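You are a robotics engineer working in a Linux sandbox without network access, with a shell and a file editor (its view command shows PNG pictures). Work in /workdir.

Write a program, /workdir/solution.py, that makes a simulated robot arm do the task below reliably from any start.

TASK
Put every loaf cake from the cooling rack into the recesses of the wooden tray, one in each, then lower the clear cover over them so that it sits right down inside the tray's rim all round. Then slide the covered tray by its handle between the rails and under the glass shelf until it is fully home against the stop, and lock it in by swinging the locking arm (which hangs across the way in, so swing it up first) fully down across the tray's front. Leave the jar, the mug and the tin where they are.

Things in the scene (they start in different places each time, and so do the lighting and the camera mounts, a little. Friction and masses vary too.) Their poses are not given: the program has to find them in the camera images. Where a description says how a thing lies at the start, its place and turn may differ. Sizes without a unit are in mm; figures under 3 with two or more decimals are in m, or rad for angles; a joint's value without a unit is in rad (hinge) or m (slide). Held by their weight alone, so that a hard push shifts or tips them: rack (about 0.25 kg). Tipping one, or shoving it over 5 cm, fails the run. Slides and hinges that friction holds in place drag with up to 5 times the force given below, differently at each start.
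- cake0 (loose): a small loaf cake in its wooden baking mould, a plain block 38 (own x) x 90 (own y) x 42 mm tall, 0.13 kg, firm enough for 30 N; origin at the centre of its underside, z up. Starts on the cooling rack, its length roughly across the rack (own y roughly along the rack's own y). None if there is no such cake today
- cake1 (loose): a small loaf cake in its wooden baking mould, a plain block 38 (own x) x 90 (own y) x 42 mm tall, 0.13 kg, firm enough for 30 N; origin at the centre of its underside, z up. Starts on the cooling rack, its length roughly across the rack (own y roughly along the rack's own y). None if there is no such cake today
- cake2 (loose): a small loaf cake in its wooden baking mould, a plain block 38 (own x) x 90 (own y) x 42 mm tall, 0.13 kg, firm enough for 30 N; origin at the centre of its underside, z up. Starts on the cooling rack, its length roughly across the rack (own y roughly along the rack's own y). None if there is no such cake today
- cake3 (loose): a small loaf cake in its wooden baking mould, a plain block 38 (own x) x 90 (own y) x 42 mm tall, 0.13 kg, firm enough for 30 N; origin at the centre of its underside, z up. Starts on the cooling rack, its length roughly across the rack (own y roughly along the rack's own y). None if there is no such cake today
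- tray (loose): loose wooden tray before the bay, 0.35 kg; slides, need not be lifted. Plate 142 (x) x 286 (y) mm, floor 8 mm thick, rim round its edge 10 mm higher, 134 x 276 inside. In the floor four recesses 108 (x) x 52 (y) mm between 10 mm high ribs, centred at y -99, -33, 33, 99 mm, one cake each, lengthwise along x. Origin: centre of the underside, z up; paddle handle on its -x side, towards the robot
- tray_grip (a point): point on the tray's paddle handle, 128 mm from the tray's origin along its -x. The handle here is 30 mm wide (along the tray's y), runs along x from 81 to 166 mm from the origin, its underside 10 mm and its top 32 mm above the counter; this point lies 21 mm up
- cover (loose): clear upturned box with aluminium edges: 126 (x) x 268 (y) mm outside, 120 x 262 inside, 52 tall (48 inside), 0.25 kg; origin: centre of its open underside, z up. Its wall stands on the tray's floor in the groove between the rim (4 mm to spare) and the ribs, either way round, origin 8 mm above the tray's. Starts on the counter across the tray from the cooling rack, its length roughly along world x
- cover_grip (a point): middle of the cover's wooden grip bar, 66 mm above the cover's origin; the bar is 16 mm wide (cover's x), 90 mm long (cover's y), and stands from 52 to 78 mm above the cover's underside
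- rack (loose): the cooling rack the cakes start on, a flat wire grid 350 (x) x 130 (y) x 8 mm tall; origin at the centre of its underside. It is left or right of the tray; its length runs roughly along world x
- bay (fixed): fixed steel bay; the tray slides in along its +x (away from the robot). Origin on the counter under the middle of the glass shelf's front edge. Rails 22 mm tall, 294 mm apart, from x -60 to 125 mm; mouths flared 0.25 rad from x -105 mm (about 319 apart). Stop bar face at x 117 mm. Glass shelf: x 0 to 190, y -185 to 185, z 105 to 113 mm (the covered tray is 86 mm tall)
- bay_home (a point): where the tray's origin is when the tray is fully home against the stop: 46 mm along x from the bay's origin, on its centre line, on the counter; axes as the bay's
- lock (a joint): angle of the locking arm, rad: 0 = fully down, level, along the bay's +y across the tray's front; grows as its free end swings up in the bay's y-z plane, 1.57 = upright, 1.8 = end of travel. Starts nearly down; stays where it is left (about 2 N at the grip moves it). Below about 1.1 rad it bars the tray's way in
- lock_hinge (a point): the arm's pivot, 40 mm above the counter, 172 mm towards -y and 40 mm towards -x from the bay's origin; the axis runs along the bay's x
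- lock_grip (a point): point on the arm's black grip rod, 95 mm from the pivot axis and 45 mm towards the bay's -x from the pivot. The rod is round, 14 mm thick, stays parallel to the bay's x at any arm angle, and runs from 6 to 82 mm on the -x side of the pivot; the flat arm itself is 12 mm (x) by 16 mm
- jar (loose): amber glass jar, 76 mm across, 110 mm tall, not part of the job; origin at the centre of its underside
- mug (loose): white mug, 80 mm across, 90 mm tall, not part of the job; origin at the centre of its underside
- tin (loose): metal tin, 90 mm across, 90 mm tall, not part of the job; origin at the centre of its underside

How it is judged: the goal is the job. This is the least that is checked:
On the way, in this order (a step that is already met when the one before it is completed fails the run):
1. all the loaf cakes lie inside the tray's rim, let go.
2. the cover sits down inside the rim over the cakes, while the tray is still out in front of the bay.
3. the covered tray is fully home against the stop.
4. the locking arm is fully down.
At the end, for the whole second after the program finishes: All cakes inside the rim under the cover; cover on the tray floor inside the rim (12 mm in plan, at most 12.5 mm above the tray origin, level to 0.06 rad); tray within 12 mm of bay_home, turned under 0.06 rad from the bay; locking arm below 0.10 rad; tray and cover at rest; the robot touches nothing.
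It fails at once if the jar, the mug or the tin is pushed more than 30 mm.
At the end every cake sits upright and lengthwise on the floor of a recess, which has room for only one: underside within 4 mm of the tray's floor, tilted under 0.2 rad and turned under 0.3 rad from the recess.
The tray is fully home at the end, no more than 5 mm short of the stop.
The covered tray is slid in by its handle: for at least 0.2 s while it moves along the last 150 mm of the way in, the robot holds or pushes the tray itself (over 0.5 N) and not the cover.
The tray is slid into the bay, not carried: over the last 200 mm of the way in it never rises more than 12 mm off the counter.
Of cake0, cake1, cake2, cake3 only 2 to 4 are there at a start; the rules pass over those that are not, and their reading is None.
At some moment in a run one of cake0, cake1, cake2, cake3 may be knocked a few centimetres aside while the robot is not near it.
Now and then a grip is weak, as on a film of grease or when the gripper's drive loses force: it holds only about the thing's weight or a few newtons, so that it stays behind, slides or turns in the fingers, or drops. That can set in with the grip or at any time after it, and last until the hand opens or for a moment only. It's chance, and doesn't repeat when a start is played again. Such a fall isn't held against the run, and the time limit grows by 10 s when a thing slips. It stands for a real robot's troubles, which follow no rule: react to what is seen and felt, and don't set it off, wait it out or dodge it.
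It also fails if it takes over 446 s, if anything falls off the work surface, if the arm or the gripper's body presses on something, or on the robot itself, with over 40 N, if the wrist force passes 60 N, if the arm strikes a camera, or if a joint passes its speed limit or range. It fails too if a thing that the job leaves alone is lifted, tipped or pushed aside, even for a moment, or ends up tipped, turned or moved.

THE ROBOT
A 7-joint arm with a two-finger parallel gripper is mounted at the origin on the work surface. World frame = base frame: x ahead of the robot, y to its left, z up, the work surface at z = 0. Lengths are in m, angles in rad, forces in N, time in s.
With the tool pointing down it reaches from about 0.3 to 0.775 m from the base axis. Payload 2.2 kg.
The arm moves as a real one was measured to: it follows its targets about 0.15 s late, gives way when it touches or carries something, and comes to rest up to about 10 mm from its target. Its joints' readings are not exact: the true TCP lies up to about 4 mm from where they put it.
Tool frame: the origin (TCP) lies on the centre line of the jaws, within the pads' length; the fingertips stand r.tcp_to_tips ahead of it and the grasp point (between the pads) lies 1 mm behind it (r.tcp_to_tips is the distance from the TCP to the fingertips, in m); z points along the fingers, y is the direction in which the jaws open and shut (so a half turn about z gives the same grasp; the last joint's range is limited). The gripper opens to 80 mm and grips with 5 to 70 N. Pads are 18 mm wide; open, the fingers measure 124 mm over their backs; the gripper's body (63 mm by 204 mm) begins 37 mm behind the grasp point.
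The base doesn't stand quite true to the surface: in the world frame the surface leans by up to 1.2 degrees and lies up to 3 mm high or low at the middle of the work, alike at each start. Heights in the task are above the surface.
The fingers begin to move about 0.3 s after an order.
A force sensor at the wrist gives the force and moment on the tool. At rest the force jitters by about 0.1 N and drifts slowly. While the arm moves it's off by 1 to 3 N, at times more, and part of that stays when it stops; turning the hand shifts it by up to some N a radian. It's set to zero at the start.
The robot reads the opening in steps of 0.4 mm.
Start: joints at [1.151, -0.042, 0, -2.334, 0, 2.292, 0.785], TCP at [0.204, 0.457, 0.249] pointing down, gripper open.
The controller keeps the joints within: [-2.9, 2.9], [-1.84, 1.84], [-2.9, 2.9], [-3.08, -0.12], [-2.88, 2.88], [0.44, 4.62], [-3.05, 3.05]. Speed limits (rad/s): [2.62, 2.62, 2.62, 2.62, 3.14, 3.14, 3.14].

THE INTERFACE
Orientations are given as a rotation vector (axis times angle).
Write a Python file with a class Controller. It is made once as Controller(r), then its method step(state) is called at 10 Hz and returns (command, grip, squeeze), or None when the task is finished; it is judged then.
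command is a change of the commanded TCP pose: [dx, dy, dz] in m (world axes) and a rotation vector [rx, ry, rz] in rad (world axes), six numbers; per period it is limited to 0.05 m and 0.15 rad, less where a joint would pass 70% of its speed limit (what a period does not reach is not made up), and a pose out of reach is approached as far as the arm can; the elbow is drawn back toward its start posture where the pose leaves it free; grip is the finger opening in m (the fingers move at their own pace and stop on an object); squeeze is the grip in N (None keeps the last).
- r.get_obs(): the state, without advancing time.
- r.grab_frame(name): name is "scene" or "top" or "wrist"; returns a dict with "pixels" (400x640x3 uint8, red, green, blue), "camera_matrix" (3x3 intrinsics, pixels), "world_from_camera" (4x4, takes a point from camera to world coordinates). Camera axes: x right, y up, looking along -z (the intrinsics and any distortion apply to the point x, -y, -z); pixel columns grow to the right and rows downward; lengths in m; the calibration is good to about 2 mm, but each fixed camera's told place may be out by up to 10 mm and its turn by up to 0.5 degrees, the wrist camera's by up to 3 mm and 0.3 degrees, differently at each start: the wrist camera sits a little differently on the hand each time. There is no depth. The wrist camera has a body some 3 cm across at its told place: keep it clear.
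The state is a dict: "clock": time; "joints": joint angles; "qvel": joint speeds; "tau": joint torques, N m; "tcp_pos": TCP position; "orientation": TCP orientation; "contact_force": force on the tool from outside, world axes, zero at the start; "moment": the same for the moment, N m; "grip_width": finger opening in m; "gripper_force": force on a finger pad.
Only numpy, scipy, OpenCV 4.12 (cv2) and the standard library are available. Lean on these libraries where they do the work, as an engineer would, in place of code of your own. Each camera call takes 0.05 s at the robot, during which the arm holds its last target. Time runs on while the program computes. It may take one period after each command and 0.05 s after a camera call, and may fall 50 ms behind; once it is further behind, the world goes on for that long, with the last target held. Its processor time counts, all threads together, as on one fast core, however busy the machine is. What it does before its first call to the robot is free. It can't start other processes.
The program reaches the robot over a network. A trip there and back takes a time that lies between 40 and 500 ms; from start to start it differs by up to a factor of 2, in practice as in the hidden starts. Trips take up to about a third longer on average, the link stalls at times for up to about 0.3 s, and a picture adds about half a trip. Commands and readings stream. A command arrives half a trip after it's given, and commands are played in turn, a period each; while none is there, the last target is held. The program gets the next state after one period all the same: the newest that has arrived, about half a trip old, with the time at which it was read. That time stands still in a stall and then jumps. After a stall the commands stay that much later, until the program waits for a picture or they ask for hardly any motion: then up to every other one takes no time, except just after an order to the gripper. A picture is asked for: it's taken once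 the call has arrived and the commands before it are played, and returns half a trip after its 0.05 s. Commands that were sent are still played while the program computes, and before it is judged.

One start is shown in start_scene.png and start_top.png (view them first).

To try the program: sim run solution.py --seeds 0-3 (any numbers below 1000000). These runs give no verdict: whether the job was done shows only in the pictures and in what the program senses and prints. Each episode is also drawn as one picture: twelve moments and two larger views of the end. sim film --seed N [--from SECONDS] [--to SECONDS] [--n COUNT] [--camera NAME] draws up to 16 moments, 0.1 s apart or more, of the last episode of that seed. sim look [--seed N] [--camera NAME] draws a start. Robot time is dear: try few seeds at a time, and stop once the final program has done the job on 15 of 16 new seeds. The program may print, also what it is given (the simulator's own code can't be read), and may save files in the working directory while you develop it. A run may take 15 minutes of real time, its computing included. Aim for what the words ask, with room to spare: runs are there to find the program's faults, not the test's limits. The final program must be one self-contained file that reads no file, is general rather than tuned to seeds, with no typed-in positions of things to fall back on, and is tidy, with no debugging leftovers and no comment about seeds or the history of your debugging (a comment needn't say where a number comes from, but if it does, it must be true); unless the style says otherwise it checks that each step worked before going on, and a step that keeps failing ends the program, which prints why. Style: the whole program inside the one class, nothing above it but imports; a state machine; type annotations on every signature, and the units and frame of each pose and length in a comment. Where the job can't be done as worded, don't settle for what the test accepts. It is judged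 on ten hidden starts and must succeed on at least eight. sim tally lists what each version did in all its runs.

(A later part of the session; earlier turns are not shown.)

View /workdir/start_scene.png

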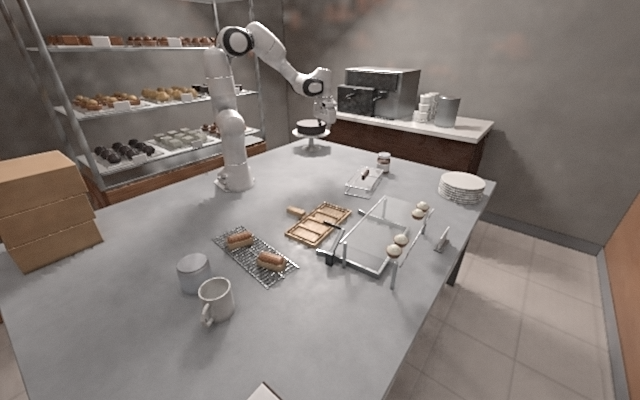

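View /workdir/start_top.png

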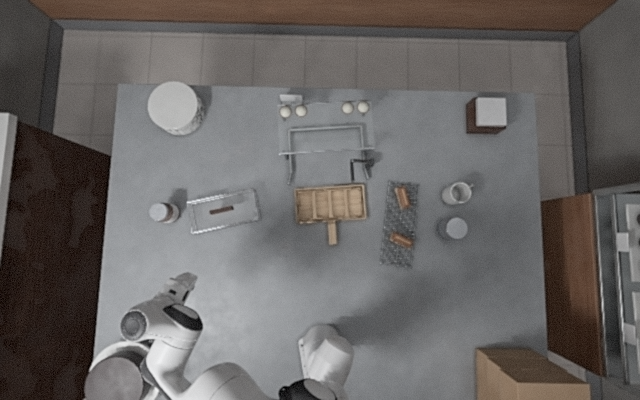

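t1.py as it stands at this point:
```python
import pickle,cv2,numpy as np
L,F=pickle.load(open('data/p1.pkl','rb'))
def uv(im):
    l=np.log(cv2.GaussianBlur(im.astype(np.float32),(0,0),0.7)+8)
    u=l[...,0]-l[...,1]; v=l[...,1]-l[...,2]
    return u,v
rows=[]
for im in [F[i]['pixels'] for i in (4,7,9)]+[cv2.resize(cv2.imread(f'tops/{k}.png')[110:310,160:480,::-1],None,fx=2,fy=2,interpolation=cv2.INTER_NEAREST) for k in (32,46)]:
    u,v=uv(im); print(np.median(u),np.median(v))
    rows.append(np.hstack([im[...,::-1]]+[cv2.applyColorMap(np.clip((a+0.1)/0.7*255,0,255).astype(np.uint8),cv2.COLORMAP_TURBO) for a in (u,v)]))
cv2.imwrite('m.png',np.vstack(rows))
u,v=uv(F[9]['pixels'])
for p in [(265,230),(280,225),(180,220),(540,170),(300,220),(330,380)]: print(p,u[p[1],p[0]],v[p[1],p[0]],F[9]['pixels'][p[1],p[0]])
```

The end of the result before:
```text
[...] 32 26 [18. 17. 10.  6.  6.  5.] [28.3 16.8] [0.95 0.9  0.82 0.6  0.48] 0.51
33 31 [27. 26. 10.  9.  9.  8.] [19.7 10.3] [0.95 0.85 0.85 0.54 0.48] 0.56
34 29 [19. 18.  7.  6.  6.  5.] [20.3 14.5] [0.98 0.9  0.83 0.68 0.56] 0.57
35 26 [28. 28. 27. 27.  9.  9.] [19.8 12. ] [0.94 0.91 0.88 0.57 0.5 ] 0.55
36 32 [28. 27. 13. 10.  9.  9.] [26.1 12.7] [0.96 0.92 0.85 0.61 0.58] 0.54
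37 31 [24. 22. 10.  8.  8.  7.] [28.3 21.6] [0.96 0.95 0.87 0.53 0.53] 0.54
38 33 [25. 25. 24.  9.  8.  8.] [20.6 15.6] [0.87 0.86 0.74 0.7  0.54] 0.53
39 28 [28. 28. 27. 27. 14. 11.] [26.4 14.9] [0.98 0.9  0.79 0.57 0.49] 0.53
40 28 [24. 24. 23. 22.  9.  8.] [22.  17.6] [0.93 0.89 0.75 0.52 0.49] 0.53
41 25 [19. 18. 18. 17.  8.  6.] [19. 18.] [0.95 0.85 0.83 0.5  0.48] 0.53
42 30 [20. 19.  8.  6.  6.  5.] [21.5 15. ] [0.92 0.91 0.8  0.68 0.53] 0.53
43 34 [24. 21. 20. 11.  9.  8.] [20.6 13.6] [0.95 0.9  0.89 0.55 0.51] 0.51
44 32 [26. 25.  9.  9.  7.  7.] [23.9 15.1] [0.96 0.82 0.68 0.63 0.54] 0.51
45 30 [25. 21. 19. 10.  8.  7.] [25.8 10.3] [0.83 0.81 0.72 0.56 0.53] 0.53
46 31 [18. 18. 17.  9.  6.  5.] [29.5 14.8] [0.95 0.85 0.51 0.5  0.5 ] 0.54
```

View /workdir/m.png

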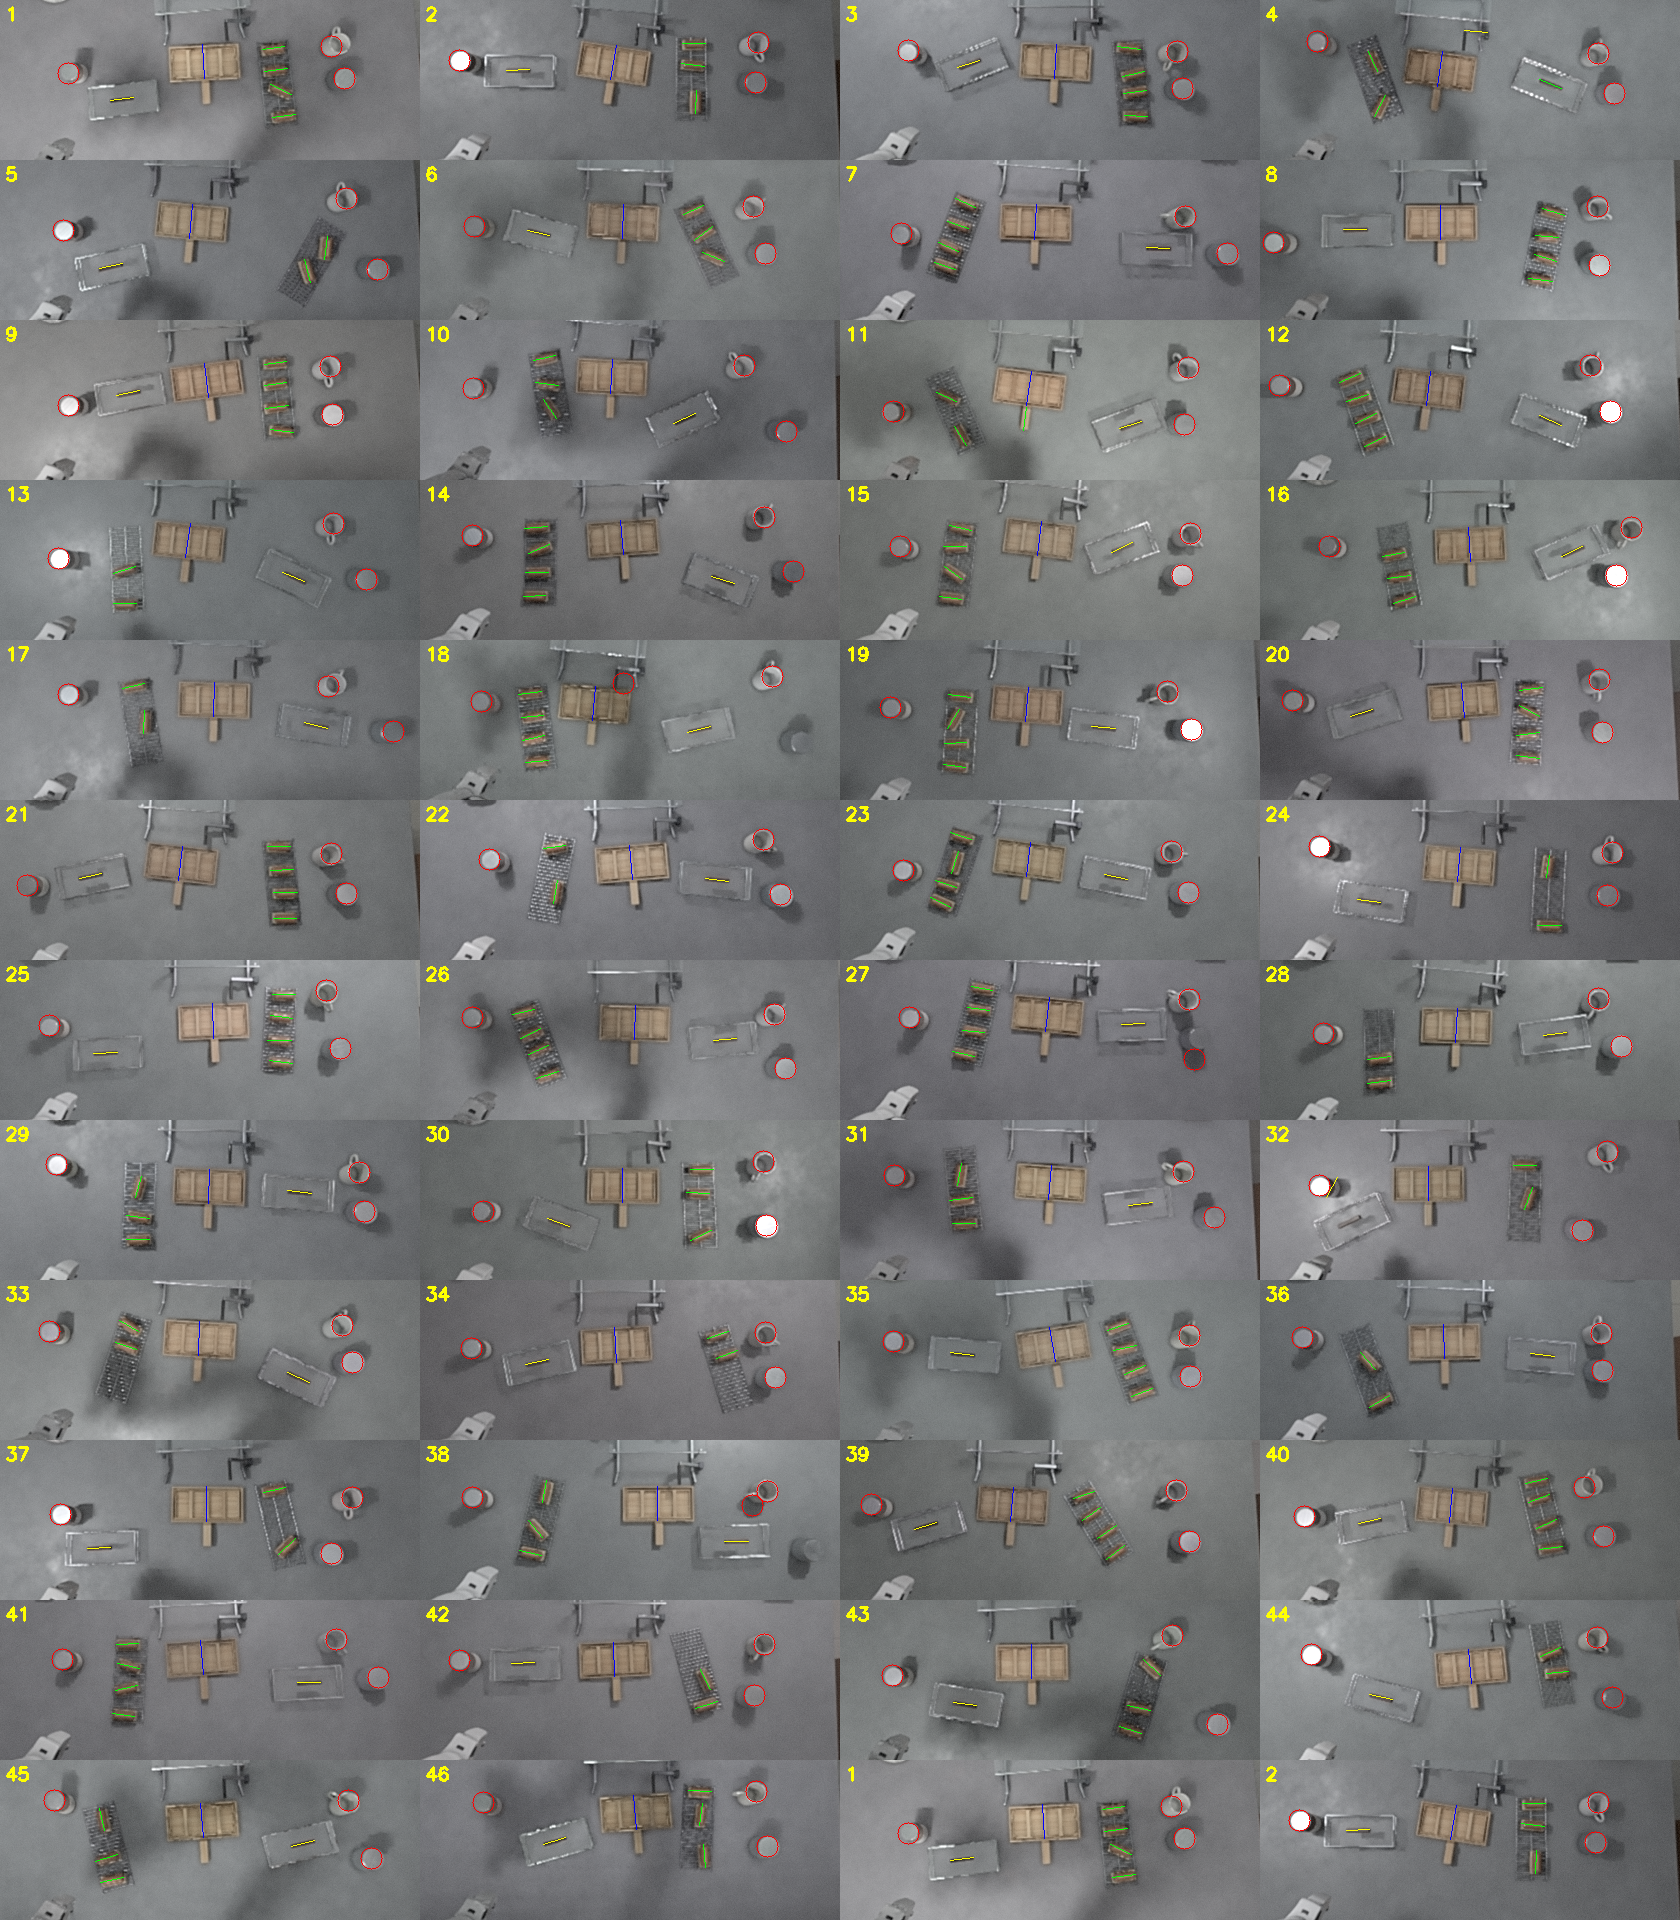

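```bash
cd /workdir; cat > solution.py <<'E'
from __future__ import annotations

import itertools
from collections import Counter
from collections.abc import Callable, Generator, Sequence
from enum import Enum
from typing import Any, NamedTuple

import cv2
import numpy as np
from scipy.optimize import least_squares, linear_sum_assignment
from scipy.spatial.transform import Rotation


class Controller:
    """Loads the cakes into the tray, covers it, slides it into the bay and locks it in.

    Lengths are in m, angles in rad, forces in N and times in s unless a comment says otherwise.
    A pose is a 4x4 matrix, a pose vector is (x, y, z, roll, pitch, yaw). Both are in the counter
    frame unless a comment says otherwise. The frames are:
      counter  the world frame, leant and raised so that z = 0 is the work surface;
      hand     origin at the TCP, z from the fingers to the wrist, y along the jaws' travel;
      cake     origin at the centre of the underside, z up, x along its length;
      cover    origin at the centre of the underside, z up, x along its length;
      tray     origin at the centre of the underside, z up, handle towards -x;
      bay      origin on the counter under the shelf's front edge, z up, x along the way in.

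    Each state is a generator that yields one command a period and returns the next state.
    """

    class State(Enum):
        CALIBRATE = "find the tray and the bay"
        SURVEY = "survey the counter"
        PICK_CAKE = "pick up a cake"
        PLACE_CAKE = "put a cake into a recess"
        CHECK_CAKES = "check the cakes"
        RAISE_LOCK = "swing the locking arm up"
        PICK_COVER = "pick up the cover"
        PLACE_COVER = "lower the cover into the tray"
        RETURN_COVER = "put the cover back on the counter"
        CHECK_COVER = "check the cover"
        SLIDE_TRAY = "slide the tray home"
        LOWER_LOCK = "swing the locking arm down"
        DONE = "finish"

    class Setback(Exception):
        """A step did not work; the message says why."""

    class View(NamedTuple):
        intrinsics: np.ndarray          # 3x3, pixels
        camera: np.ndarray              # told pose of the camera, world frame
        cues: dict[str, np.ndarray]     # images in grey levels, NaN where the fingers are
        on_wrist: bool

    class Fit(NamedTuple):
        values: np.ndarray              # the fitted parameters
        matched: np.ndarray             # per outline: share of its visible part that lies on an edge
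        visible: np.ndarray             # per outline: share that is in the picture

    PERIOD = 0.1
    MAX_SETBACKS = 5                    # of one state, with no progress in between

    # Hand, in the hand frame.
    TOOL_FROM_HAND = np.diag([1.0, -1.0, -1.0, 1.0])
    FULL_OPENING = 0.08
    MID_TURN, MAX_TURN = np.pi / 4, 2.75    # yaw about the arm's plane: mid-range of the last joint, and usable swing
    TURN_RATE = 1.3                     # rad/s
    TRAVEL_HEIGHT = 0.17                # TCP above the counter

    # Cake, in the cake frame.
    CAKE_SIZE = np.array([0.090, 0.038, 0.042])
    CAKE_GRIP_Z = 0.030
    CAKE_SQUEEZE = 20.0
    RACK_TOP = 0.008                    # above the counter

    # Tray, in the tray frame.
    FLOOR_Z, RIM_Z = 0.008, 0.018
    RECESS_Y = (-0.099, -0.033, 0.033, 0.099)
    HANDLE_GRIP = (-0.135, 0.0, 0.024)
    HANDLE_WIDTH = 0.030

    # Cover, in the cover frame.
    BAR_GRIP_Z = 0.067
    BAR_WIDTH = 0.016

    # Bay and locking arm, in the bay frame.
    HOME_X = 0.046
    LINE_UP_X = -0.195                  # tray origin, with the tray clear of the rails' mouths
    HINGE = (-0.040, -0.172, 0.040)
    LOCK_RADIUS = 0.095
    ROD_GRIP_X = -0.092
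    ROD_WIDTH = 0.014
    LOCK_UP, LOCK_CLEAR, LOCK_SHUT = 1.5, 1.3, 0.05     # angles: aimed for, accepted as up, accepted as down

    def __init__(self, r: Any) -> None:
        self.robot = r
        self.obs = r.get_obs()
        self._build_models()

        self.ground = np.eye(4)         # counter frame in the world frame
        self.mount = np.eye(4)          # told wrist camera in the hand frame
        self.mount_fix = np.eye(4)      # true wrist camera in the frame of the told one
        self.top_fix = np.eye(4)        # shift of the top camera, counter frame
        self.wood_hue: dict[bool, float] = {}   # the tray's (R-G)/(G-B), by whether the camera is the wrist's
        self.lag = 1.0                  # from a command to the reading that shows it carried out

        self.parked = self._hand()
        self.aim = self._vector(self.parked)    # pose vector that the hand should be at
        self.trim = np.zeros(6)                 # added to the aim, to make up for friction and sag
        self.sent = self.parked                 # commanded hand pose, world frame
        self.opening, self.squeeze = self.FULL_OPENING, self.CAKE_SQUEEZE
        self.held_width: float | None = None    # opening while something is gripped
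        self.in_hand: np.ndarray | None = None  # pose of the carried thing, hand frame

        self.top_frame: dict[str, Any] | None = None
        self.tray = self.bay = self.cover = self.cover_start = np.eye(4)
        self.cakes: list[np.ndarray] = []
        self.cake_index = 0             # the cake being moved
        self.bystanders: list[np.ndarray] = []  # point clouds of the jar, the mug and the tin
        self.lock = 0.0                 # angle of the locking arm

        self.machine = self._run()

    def step(self, state: dict[str, Any]) -> tuple[np.ndarray, float, float] | None:
        self.obs = state
        command = next(self.machine, None)
        return None if command is None else (command, self.opening, self.squeeze)

    # ------------------------------------------------------------------ state machine

    def _run(self) -> Generator[np.ndarray, None, None]:
        state = self.State
        table = {   # state: (its work, the state that follows a setback in it)
            state.CALIBRATE: (self._calibrate, state.CALIBRATE),
            state.SURVEY: (self._survey, state.SURVEY),
            state.PICK_CAKE: (self._pick_cake, state.PICK_CAKE),
            state.PLACE_CAKE: (self._place_cake, state.CHECK_CAKES),
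            state.CHECK_CAKES: (self._check_cakes, state.SURVEY),
            state.RAISE_LOCK: (self._raise_lock, state.RAISE_LOCK),
            state.PICK_COVER: (self._pick_cover, state.PICK_COVER),
            state.PLACE_COVER: (self._place_cover, state.CHECK_COVER),
            state.RETURN_COVER: (self._return_cover, state.CHECK_COVER),
            state.CHECK_COVER: (self._check_cover, state.PICK_COVER),
            state.SLIDE_TRAY: (self._slide_tray, state.SLIDE_TRAY),
            state.LOWER_LOCK: (self._lower_lock, state.LOWER_LOCK),
        }
        setbacks: Counter = Counter()
        current = state.CALIBRATE
        while current is not state.DONE:
            work, fallback = table[current]
            try:
                current = yield from work()
            except self.Setback as reason:
                print(f"{self.obs['clock']:.0f} s: could not {current.value}: {reason}")
                yield from self._back_off()
                setbacks[current] += 1
                if setbacks[current] >= self.MAX_SETBACKS:
                    print(f"Giving up after {self.MAX_SETBACKS} failures to {current.value}: {reason}")
                    return
                current = fallback
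        print(f"{self.obs['clock']:.0f} s: done, {len(self.cakes)} cakes covered, home and locked in")

    def _calibrate(self) -> Generator[np.ndarray, None, State]:
        """Views the tray from two opposite sides, which tells the camera's mount and the counter's lean."""
        yield from self._travel(self.parked)
        started = self.robot.get_obs()["clock"]
        self.top_frame = self.robot.grab_frame("top")
        wrist_frame = self.robot.grab_frame("wrist")
        self.obs = self.robot.get_obs()
        self.lag = 0.4 + min((self.obs["clock"] - started) / 3, 0.7)    # two pictures take three trips
        self.mount = np.linalg.inv(self.ground @ self._hand()) @ wrist_frame["world_from_camera"]

        self.top_fix = np.eye(4)
        rough = self._search_tray(self._view(self.top_frame, False), self._pose(0.5), 0.3)
        self._learn_wood(self.top_frame, False, rough)
        views = [(yield from self._look(rough @ self._pose(0.0, 0.0, 0.21)))]
        self.tray = self._search_tray(views[0], rough, 0.06)
        self._fit_tray(views[0], slack=4.0)
        self._learn_wood(self.robot.grab_frame("wrist"), True, self.tray)
        for x, yaw in ((0.10, 0.0), (0.09, np.pi), (0.0, np.pi)):      # tray frame
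            views.append((yield from self._look(self.tray @ self._pose(x, 0.0, 0.21, yaw=yaw))))
        self._fit_mount([views[0], views[2], views[3]])
        self.top_fix = self._pose(*(self.tray - rough)[:2, 3])
        self._find_bay(views[1:3])
        return self.State.SURVEY

    def _survey(self) -> Generator[np.ndarray, None, State]:
        """Finds the loose things roughly, in a picture from above with the arm out of the way."""
        if self.top_frame is None:
            yield from self._travel(self.parked)
            self.top_frame = self.robot.grab_frame("top")
        view, self.top_frame = self._view(self.top_frame, False), None
        if self.cakes:
            self._recount_cakes(view)
        else:
            self._take_stock(view)
        return self.State.PICK_CAKE

    def _pick_cake(self) -> Generator[np.ndarray, None, State]:
        loose = [i for i, cake in enumerate(self.cakes) if self._recess_of(cake) is None]
        if not loose:
            return self.State.CHECK_CAKES
        self.cake_index = index = min(loose, key=lambda i: self._plan_cake_grip(i)[2] + self._distance(self.cakes[i], self.tray))
        grip, opening, _ = self._plan_cake_grip(index)
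        self.opening = self.FULL_OPENING
        view = yield from self._look(self._above(grip, 0.15))
        if index not in self._find_cakes(view, self.cakes[index]):
            print(f"{self.obs['clock']:.0f} s: a cake is not where it was last seen")
            return self.State.SURVEY
        if self._recess_of(self.cakes[index]) is not None:
            return self.State.CHECK_CAKES

        grip, opening, _ = self._plan_cake_grip(index)
        offset = np.linalg.inv(self.cakes[index]) @ grip    # cake frame
        yield from self._travel(self._above(grip, 0.15), wait=False)
        yield from self._move(grip @ self._pose(z=0.045))
        yield from self._wait()
        cake, seen = self._fit_cake(self._picture(), self.cakes[index])
        if not seen or self._distance(cake, self.cakes[index]) > 0.006:
            raise self.Setback("the cake has moved")
        self.cakes[index] = cake
        yield from self._take(cake @ offset, opening, self.CAKE_SIZE[1], self.CAKE_SQUEEZE, 0.035)
        self.in_hand = np.linalg.inv(offset)
        self.in_hand[:3, :3] = np.round(self.in_hand[:3, :3])
        return self.State.PLACE_CAKE

    def _place_cake(self) -> Generator[np.ndarray, None, State]:
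        index = self.cake_index
        seat = self.tray @ self._pose(0.0, self._choose_recess(), self.FLOOR_Z)
        try:
            seat = yield from self._carry(seat, self.cake_block, self._obstacles(cake=index), (0.032, 0.066, 0.11, 0.16))
        finally:
            self.cakes[index] = self._hand() @ self.in_hand
        yield from self._move(seat @ self._pose(z=0.022) @ np.linalg.inv(self.in_hand), 0.15)
        yield from self._wait()
        self._fit_in_hand(self.cake_parts)
        self.cakes[index] = seat
        goal = seat @ np.linalg.inv(self.in_hand)
        yield from self._move(self._pose(z=0.018) @ goal, 0.1)
        yield from self._settle(0.0015, 0.02)
        yield from self._lower(goal, 0.003)
        yield from self._release(0.011)
        return self.State.CHECK_CAKES

    def _check_cakes(self) -> Generator[np.ndarray, None, State]:
        yield from self._move(self._above(self._hand(), max(self.aim[2], 0.11)))
        self.opening = self.FULL_OPENING
        view = yield from self._look(self._nearer_way_round(self.tray @ self._pose(z=self.TRAVEL_HEIGHT)))
        self.tray = self._search_tray(view, self.tray, 0.06)
        self._fit_tray(view)
        seen = self._find_cakes(view, self.tray)
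        if any(self._recess_of(cake) is not None and i not in seen for i, cake in enumerate(self.cakes)):
            raise self.Setback("a cake is missing from its recess")
        if any(self._recess_of(cake) is None for cake in self.cakes):
            return self.State.PICK_CAKE
        return self.State.PICK_COVER if self.lock > self.LOCK_CLEAR else self.State.RAISE_LOCK

    def _raise_lock(self) -> Generator[np.ndarray, None, State]:
        yield from self._swing_lock(self.LOCK_UP)
        if self.lock < self.LOCK_CLEAR:
            raise self.Setback(f"it stands at {self.lock:.2f} rad")
        return self.State.CHECK_CAKES

    def _pick_cover(self) -> Generator[np.ndarray, None, State]:
        self.opening = self.FULL_OPENING
        yield from self._find_cover()
        grip = self._nearer_way_round(self.cover @ self._pose(z=self.BAR_GRIP_Z))
        yield from self._travel(self._above(grip, self.TRAVEL_HEIGHT), wait=False)
        yield from self._take(grip, 0.045, self.BAR_WIDTH, 50.0, 0.03)
        self.in_hand = self._pose(z=-self.BAR_GRIP_Z)
        return self.State.PLACE_COVER

    def _place_cover(self) -> Generator[np.ndarray, None, State]:
        seat = self.tray @ self._pose(z=self.FLOOR_Z, yaw=np.pi / 2)
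        try:
            seat = yield from self._carry(seat, self.cover_block, self._obstacles(cover=False), (0.066, 0.10, 0.125))
            for height, tolerance in ((0.052, 0.002), (0.017, 0.0007)):    # underside above its seat
                yield from self._wait()
                self._fit_in_hand(self.cover_parts)
                goal = seat @ np.linalg.inv(self.in_hand)
                yield from self._move(self._pose(z=height) @ goal, 0.08)
                yield from self._settle(tolerance, 7 * tolerance)
            short = yield from self._lower(goal, 0.003)
        finally:
            self.cover = self._hand() @ self.in_hand
        if short > 0.005:
            print(f"{self.obs['clock']:.0f} s: the cover stops {short * 1000:.0f} mm above the tray's floor")
            return self.State.RETURN_COVER
        yield from self._release(0.02)
        return self.State.CHECK_COVER

    def _return_cover(self) -> Generator[np.ndarray, None, State]:
        """Clears the tray of a cover that will not go down, so that the tray can be looked at again."""
        try:
            spot = yield from self._carry(self.cover_start, self.cover_block, self._obstacles(cover=False), (0.075, 0.10, 0.125))
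            goal = spot @ np.linalg.inv(self.in_hand)
            yield from self._move(self._pose(z=0.015) @ goal, 0.1)
            yield from self._lower(goal, 0.005)
        finally:
            self.cover = self._hand() @ self.in_hand
        yield from self._release(0.02)
        return self.State.CHECK_CAKES

    def _check_cover(self) -> Generator[np.ndarray, None, State]:
        view = yield from self._find_cover()
        if self._distance(self.cover, self.tray) > 0.25:
            return self.State.PICK_COVER
        self._fit_tray(view)
        x, y, z, roll, pitch, _ = self._vector(np.linalg.inv(self.tray) @ self.cover)
        if max(abs(x), abs(y)) > 0.007 or z > self.FLOOR_Z + 0.003 or max(abs(roll), abs(pitch)) > 0.03:
            raise self.Setback("it is not down inside the rim")
        return self.State.SLIDE_TRAY

    def _slide_tray(self) -> Generator[np.ndarray, None, State]:
        if self.tray_unsure:
            yield from self._inspect_bay()
        self.tray_unsure = True
        offset = self._pose(*self.HANDLE_GRIP, yaw=np.pi)   # tray frame; the camera keeps away from the shelf
        grip = self.tray @ offset
        yield from self._travel(self._above(grip, self.TRAVEL_HEIGHT), wait=False)
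        yield from self._take(grip, 0.055, self.HANDLE_WIDTH, 70.0, 0.03)

        def at(x: float) -> np.ndarray:
            """Hand pose with the tray's origin at x on the bay's centre line."""
            return self.bay @ self._pose(x) @ offset

        try:
            x = self._vector(np.linalg.inv(self.bay) @ self.tray)[0]
            if x < self.LINE_UP_X + 0.04:
                yield from self._move(at(min(x, self.LINE_UP_X)), 0.03, turn_rate=0.15)
                yield from self._move(at(self.LINE_UP_X + 0.03), 0.05, limit=25.0)
                yield from self._settle(0.0015, 0.01)
            if x < self.HOME_X - 0.02:
                if (yield from self._move(at(self.HOME_X - 0.015), 0.06, limit=25.0)):
                    raise self.Setback("it jams")
                yield from self._wait()
            yield from self._move(at(self.HOME_X + 0.015), 0.015, limit=10.0)
            yield from self._wait()
        finally:
            self.tray = self._flat(self._hand() @ np.linalg.inv(offset))
        yield from self._release(0.025)
        yield from self._inspect_bay()
        if not self._tray_is_home():
            raise self.Setback("it stands short of the stop")
        return self.State.LOWER_LOCK

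    def _lower_lock(self) -> Generator[np.ndarray, None, State]:
        yield from self._swing_lock(0.0)
        if self.lock > self.LOCK_SHUT:
            raise self.Setback(f"it stands at {self.lock:.2f} rad")
        return self.State.DONE

    # ------------------------------------------------------------------ steps shared by the states

    def _swing_lock(self, angle: float) -> Generator[np.ndarray, None, None]:
        """Swings the locking arm to the angle by its rod, lets go and looks where it stands."""
        def grip(arm: float, depth: float) -> np.ndarray:
            """Hand pose with the rod lying depth behind the TCP; the camera keeps away from the shelf."""
            rod = (self._lock_frame(self.bay, arm) @ self._pose(y=self.LOCK_RADIUS))[:3, 3]
            _, y, z = self._apply(np.linalg.inv(self.bay), rod)
            return self.bay @ self._pose(self.ROD_GRIP_X, y, z - depth, yaw=np.pi)

        if self.lock_unsure:
            yield from self._inspect_bay()
        self.lock_unsure = True
        start = grip(self.lock, 0.004)
        yield from self._travel(self._above(start, max(self.TRAVEL_HEIGHT, start[2, 3] + 0.045)), wait=False)
        yield from self._take(start, 0.04, self.ROD_WIDTH, 25.0, 0.025)
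        arc = [grip(a, depth) for a, depth in zip(np.linspace(self.lock, angle, 20), np.linspace(0.004, 0.0, 20))]
        yield from self._follow(arc, 0.06, limit=30.0)
        yield from self._wait()
        if angle == 0.0:
            yield from self._move(self._pose(z=-0.016) @ arc[-1], 0.015, limit=12.0)
            yield from self._wait()
        yield from self._release(0.02)
        yield from self._inspect_bay()

    def _inspect_bay(self) -> Generator[np.ndarray, None, None]:
        """Measures the locking arm's angle, and the tray if it has its cover on."""
        yield from self._move(self._above(self._hand(), max(self.aim[2] + 0.02, 0.11)))
        self.opening = self.FULL_OPENING
        view = yield from self._look(self.bay @ self._pose(-0.09, -0.03, 0.24, yaw=np.pi))
        self._fit_lock([view])
        if self.tray_unsure:
            self._fit_tray(view)
        self.lock_unsure = False

    def _find_cover(self) -> Generator[np.ndarray, None, View]:
        """Looks down on where the cover was last known to be, and measures its pose."""
        yield from self._move(self._above(self._hand(), max(self.aim[2], 0.13)))
        self.opening = self.FULL_OPENING
        view = yield from self._look(self._above(self._nearer_way_round(self.cover), 0.22))
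        self._fit_cover(view)
        return view

    def _take(self, grip: np.ndarray, opening: float, width: float, squeeze: float,
              standoff: float) -> Generator[np.ndarray, None, None]:
        """Comes down to the grip pose from the standoff, and shuts the fingers on a thing of the width."""
        self.opening = opening
        yield from self._move(grip @ self._pose(z=standoff), 0.2)
        yield from self._settle(0.002, 0.025)
        if (yield from self._move(grip, 0.05, limit=8.0)):
            raise self.Setback("the hand meets something on its way down")
        yield from self._settle(0.002, 0.03, tries=1)
        self.squeeze = squeeze
        yield from self._set_fingers(0.0)
        if abs(self.obs["grip_width"] - width) > 0.006:
            raise self.Setback(f"the fingers shut to {self.obs['grip_width'] * 1000:.0f} mm")
        self.held_width = self.obs["grip_width"]

    def _carry(self, goal: np.ndarray, block: np.ndarray, obstacles: np.ndarray,
               heights: Sequence[float]) -> Generator[np.ndarray, None, np.ndarray]:
        """Brings the held thing over the goal pose, by the lowest clear way; returns the goal, turned as chosen."""
        hand_on_thing = np.linalg.inv(self.in_hand)
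        start = self._hand() @ self.in_hand
        blocks = np.concatenate([self._hand_blocks(self.held_width), [self._bounds(self._apply(self.in_hand, block))]])
        towards = (goal - start)[:2, 3]
        sidesteps = [np.zeros(2)] + [0.1 * np.sign(axis @ towards) * axis for axis in start[:2, :2].T]
        ways = []
        for end, height, sidestep in itertools.product((goal, goal @ self._pose(yaw=np.pi)), heights, sidesteps):
            lifted = self._above(start, max(height, start[2, 3] + 0.012))
            way = [p @ hand_on_thing for p in (lifted, self._pose(*sidestep) @ lifted, self._above(end, lifted[2, 3]))]
            if self._can_turn_to(way[-1]):
                path = np.array([self._vector(p) for p in way])
                samples = np.vstack([np.linspace(path[0], path[1], 4), np.linspace(path[1], path[2], 14)])
                crowding = sum(max(0.012 - self._clearance(self._pose(*v), blocks, obstacles), 0.0) for v in samples)
                cost = 30 * crowding + height + 0.02 * abs(path[2, 5] - path[0, 5]) + 0.1 * np.linalg.norm(sidestep)
                ways.append((cost, way, end))
        _, way, end = min(ways, key=lambda option: option[0])
        yield from self._move(way[0], 0.1)
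        yield from self._wait(0.3)
        yield from self._follow(way[1:], 0.2, turn_rate=0.9)
        return end

    def _lower(self, goal: np.ndarray, overrun: float) -> Generator[np.ndarray, None, float]:
        """Lowers the hand until its load is borne, at most overrun past the goal; returns its height over the goal."""
        yield from self._move(self._pose(z=-overrun) @ goal, 0.02, limit=5.0)
        yield from self._wait()
        return float(self._hand()[2, 3] - goal[2, 3])

    def _release(self, gap: float) -> Generator[np.ndarray, None, None]:
        """Takes the strain off the arm, then opens the fingers by the gap."""
        self.held_width = self.in_hand = None
        yield from self._relax()
        yield from self._set_fingers(min(self.obs["grip_width"] + gap, self.FULL_OPENING))

    def _back_off(self) -> Generator[np.ndarray, None, None]:
        """After a setback: sets down what is still carried, lets go and lifts the hand clear."""
        carrying = self.in_hand is not None and self._grip_holds()
        self.held_width = None
        yield from self._wait()
        if carrying:
            drop = (self._hand() @ self.in_hand)[2, 3]
            yield from self._lower(self._pose(z=-drop) @ self._hand(), 0.0)
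        if self.opening == 0.0:
            yield from self._release(0.012)
        yield from self._move(self._above(self._hand(), max(self.aim[2] + 0.03, 0.13)), 0.15)

    # ------------------------------------------------------------------ motion

    def _hand(self) -> np.ndarray:
        """The hand's pose as last read."""
        tool = np.eye(4)    # world frame
        tool[:3, :3] = Rotation.from_rotvec(self.obs["orientation"]).as_matrix()
        tool[:3, 3] = self.obs["tcp_pos"]
        return np.linalg.inv(self.ground) @ tool @ self.TOOL_FROM_HAND

    def _grip_holds(self) -> bool:
        return self.held_width is None or self.obs["grip_width"] > self.held_width - 0.007

    def _command(self) -> Generator[np.ndarray, None, None]:
        """Spends one period commanding the trimmed aim."""
        target = self.ground @ self._pose(*(self.aim + self.trim))  # world frame
        turn = Rotation.from_matrix(target[:3, :3] @ self.sent[:3, :3].T).as_rotvec()
        shift = (target - self.sent)[:3, 3]
        self.sent = target
        yield np.concatenate([shift, turn])
        if not self._grip_holds():
            raise self.Setback("it slipped out of the fingers")

    def _follow(self, poses: Sequence[np.ndarray], speed: float, turn_rate: float = TURN_RATE,
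                limit: float = np.inf) -> Generator[np.ndarray, None, bool]:
        """Moves the hand through the poses; stops and returns True if the force changes by more than the limit."""
        path = np.array([self.aim] + [self._vector(p) for p in poses])
        legs = np.diff(path, axis=0)
        times = np.maximum(np.linalg.norm(legs[:, :3], axis=1) / speed, np.linalg.norm(legs[:, 3:], axis=1) / turn_rate)
        times = np.concatenate([[0.0], np.cumsum(times + 1e-6)])
        ramp = int(np.clip(speed * 20, 1, 7))   # periods spent speeding up, and slowing down
        pace = np.convolve(np.ones(int(times[-1] / self.PERIOD) + 1), np.ones(ramp))
        force = self.obs["contact_force"]
        for time in np.cumsum(pace) / pace.sum() * times[-1]:
            aim = np.array([np.interp(time, times, column) for column in path.T])
            if speed > 0.1:     # friction pulls another way after a long move across the counter
                self.trim *= np.exp(-np.linalg.norm((aim - self.aim)[:2]) / 0.06)
            self.aim = aim
            yield from self._command()
            if np.linalg.norm(self.obs["contact_force"] - force) > limit:
                return True
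        return False

    def _move(self, pose: np.ndarray, speed: float = 0.3, turn_rate: float = TURN_RATE,
              limit: float = np.inf) -> Generator[np.ndarray, None, bool]:
        return (yield from self._follow([pose], speed, turn_rate, limit))

    def _travel(self, pose: np.ndarray, wait: bool = True) -> Generator[np.ndarray, None, None]:
        """Moves the empty hand to the pose, over the top of everything on the counter."""
        here = self._pose(*self.aim)
        way = [pose]
        if self._distance(here, pose) > 0.03 or abs(self._vector(pose)[5] - self.aim[5]) > 0.3:
            way = [self._above(p, max(p[2, 3], self.TRAVEL_HEIGHT)) for p in (here, pose)] + way
        yield from self._follow(way, 0.3)
        if wait:
            yield from self._wait()

    def _wait(self, duration: float | None = None) -> Generator[np.ndarray, None, None]:
        """Holds the aim for the duration or, without one, until the readings show the arm at rest there."""
        until = self.obs["clock"] + (self.lag if duration is None else duration)
        while self.obs["clock"] < until or (duration is None and self.obs["clock"] < until + 1.5
                                            and np.abs(self.obs["qvel"]).max() > 0.015):
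            yield from self._command()

    def _settle(self, tolerance: float, turn_tolerance: float, tries: int = 5) -> Generator[np.ndarray, None, None]:
        """Trims the command until the hand rests within the tolerances of its aim."""
        yield from self._wait()
        for _ in range(tries):
            error = self.aim - self._vector(self._hand())
            if np.abs(error[:2]).max() < tolerance and abs(error[2]) < 0.002 and np.abs(error[3:]).max() < turn_tolerance:
                return
            self.trim += error
            yield from self._wait()

    def _relax(self) -> Generator[np.ndarray, None, None]:
        """Brings the aim back to where the hand is, so that it no longer presses."""
        self.aim = self._vector(self._hand())
        self.trim *= 0.5
        yield from self._wait(0.2)

    def _set_fingers(self, opening: float) -> Generator[np.ndarray, None, None]:
        """Orders the opening and waits until the fingers have stopped."""
        self.opening = opening
        yield from self._wait(self.lag)
        width = np.inf
        while abs(self.obs["grip_width"] - width) > 0.0005:
            width = self.obs["grip_width"]
            yield from self._wait(0.15)

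    # ------------------------------------------------------------------ planning

    def _recess_of(self, cake: np.ndarray) -> float | None:
        """The y (tray frame) of the recess on whose floor the cake sits, if there is one."""
        x, y, z, roll, pitch, yaw = self._vector(np.linalg.inv(self.tray) @ cake)
        recess = min(self.RECESS_Y, key=lambda centre: abs(centre - y))
        seated = (abs(x) < 0.012 and abs(y - recess) < 0.010 and z < self.FLOOR_Z + 0.003
                  and abs(roll) < 0.15 and abs(pitch) < 0.08 and abs(np.sin(yaw)) < 0.22)
        return recess if seated else None

    def _choose_recess(self) -> float:
        """The y (tray frame) of a free recess: the far ones first, so that no cake is carried over another."""
        from_counter = np.linalg.inv(self.tray)
        others = [cake for i, cake in enumerate(self.cakes) if i != self.cake_index]
        points = np.vstack([self._apply(from_counter @ cake, self.cake_cloud) for cake in others])
        points = points[np.abs(points[:, 0]) < 0.05]
        free = [y for y in self.RECESS_Y if not np.any(np.abs(points[:, 1] - y) < 0.03)]
        if not free:
            raise self.Setback("no recess is free")
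        cake_y = (from_counter @ self.cakes[self.cake_index])[1, 3]
        more_to_come = any(self._recess_of(cake) is None for cake in others)
        return (max if more_to_come and abs(cake_y) > 0.14 else min)(free, key=lambda y: abs(y - cake_y))

    def _plan_cake_grip(self, index: int) -> tuple[np.ndarray, float, float]:
        """The hand pose and opening that keep best clear of the cake's neighbours, and what that grip costs."""
        cake = self.cakes[index]
        obstacles = self._obstacles(cake=index)
        obstacles = obstacles[np.linalg.norm(obstacles - cake[:3, 3], axis=1) < 0.2]
        grips = []
        for yaw, shift, roll, opening in itertools.product((0.0, np.pi), (0.0, -0.012, 0.012, -0.026, 0.026),
                                                           (0.0, -0.12, 0.12, -0.25, 0.25), (0.058, 0.048)):
            grip = cake @ self._pose(shift, 0.0, self.CAKE_GRIP_Z, roll, yaw=yaw)
            if self._can_turn_to(grip):
                crowding = max(0.007 - self._clearance(grip, self._hand_blocks(opening), obstacles), 0.0)
                cost = (300 * crowding + 15 * abs(shift) + 2 * abs(roll) + 20 * (0.058 - opening)
                        + 0.03 * abs(self._vector(grip)[5] - self.aim[5]))
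                grips.append((grip, opening, cost))
        return min(grips, key=lambda option: option[2])

    def _obstacles(self, cake: int | None = None, cover: bool = True) -> np.ndarray:
        """Points on everything on the counter but the given cake and, if so told, the cover."""
        things = [(self.tray, self.tray_cloud), (self.bay, self.bay_cloud),
                  (self._lock_frame(self.bay, self.lock), self.lock_cloud)]
        things += [(pose, self.cake_cloud) for i, pose in enumerate(self.cakes) if i != cake]
        things += [(self.cover, self.cover_cloud)] * cover
        return np.vstack([self._apply(pose, cloud) for pose, cloud in things] + self.bystanders)

    def _hand_blocks(self, opening: float) -> np.ndarray:
        """Lower and upper corners (hand frame) of boxes round the fingers, the body, the wrist and the camera."""
        y, tips, camera = opening / 2, self.robot.tcp_to_tips, self.mount[:3, 3]
        return np.array([[(-0.010, y, -tips), (0.010, y + 0.015, 0.012)],
                         [(-0.011, y, 0.012), (0.011, y + 0.022, 0.038)],
                         [(-0.010, -y - 0.015, -tips), (0.010, -y, 0.012)],
                         [(-0.011, -y - 0.022, 0.012), (0.011, -y, 0.038)],
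                         [(-0.032, -0.102, 0.038), (0.032, 0.102, 0.13)],
                         [(-0.06, -0.06, 0.11), (0.06, 0.06, 0.25)],
                         [camera - 0.02, camera + 0.02]])

    def _clearance(self, hand: np.ndarray, blocks: np.ndarray, points: np.ndarray) -> float:
        """Least gap between the points and boxes that move with the hand; negative for an overlap."""
        local = self._apply(np.linalg.inv(hand), points).T.astype(np.float32)
        low, high = blocks.astype(np.float32).transpose(1, 0, 2)[..., None]
        return float(np.maximum(low - local, local - high).max(axis=1).min(initial=np.inf))

    def _can_turn_to(self, hand: np.ndarray) -> bool:
        return abs(self._vector(hand)[5] - np.arctan2(hand[1, 3], hand[0, 3]) - self.MID_TURN) < self.MAX_TURN

    def _nearer_way_round(self, hand: np.ndarray) -> np.ndarray:
        """The hand pose, or that half a turn about z from it, whichever the wrist gets to sooner."""
        options = filter(self._can_turn_to, (hand, hand @ self._pose(yaw=np.pi)))
        return min(options, key=lambda pose: abs(self._vector(pose)[5] - self.aim[5]))

    def _tray_is_home(self) -> bool:
        x, y, _, _, _, yaw = self._vector(np.linalg.inv(self.bay) @ self.tray)
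        return x > self.HOME_X - 0.003 and abs(y) < 0.008 and abs(yaw) < 0.04

    # ------------------------------------------------------------------ finding things

    def _search_tray(self, view: View, near: np.ndarray, span: float) -> np.ndarray:
        """The tray's rough pose, within the span of the given place."""
        grid = self._grid(near, span + 0.18, 0.003)
        score, yaw = self._match_patch(self._plan_view(view, "warm", grid, self.RIM_Z), grid, (0.071, 0.143), 0.02,
                                       np.arange(-0.6, 0.6, 0.03))
        pose, strength = self._peaks(score, yaw, grid, self._within(grid, near, span), 1)[0]
        if strength < 8:
            raise self.Setback("the tray is not to be seen")
        return pose

    def _fit_tray(self, view: View, slack: float = 1.0) -> None:
        spread = np.array([0.01, 0.01, 0.001 * slack, 0.002 * slack, 0.002 * slack, 0.05])
        pose, fit = self._fit_pose([view], self.tray, self.tray_parts, spread)
        if fit.matched[0] < 0.4:
            raise self.Setback("the tray's outline does not fit the picture")
        self.tray = pose

    def _fit_mount(self, views: Sequence[View]) -> None:
        """Fits the wrist camera's mount along with the tray's pose, and lays the counter frame through the tray."""
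        rim, cue = self.tray_parts[0]

        def outlines(values: np.ndarray) -> list[np.ndarray]:
            points = self._apply(self.tray @ self._pose(*values[:6]), rim)
            return [self._project(view, points, self._pose(*values[6:])) for view in views]

        spread = np.array([0.01, 0.01, 0.005, 0.02, 0.02, 0.05, 0.002, 0.002, 0.002, 0.003, 0.003, 0.003])
        fit = self._fit(outlines, [(view, cue) for view in views], spread)
        if fit.matched.min() < 0.5:
            raise self.Setback("the views of the tray disagree")
        self.mount_fix = self.mount_fix @ self._pose(*fit.values[6:])
        tray = self.tray @ self._pose(*fit.values[:6])
        self.tray = self._flat(tray)
        lean = tray @ np.linalg.inv(self.tray)
        self.aim = self._vector(np.linalg.inv(lean) @ self._pose(*self.aim))
        self.ground = self.ground @ lean

    def _find_bay(self, views: Sequence[View]) -> None:
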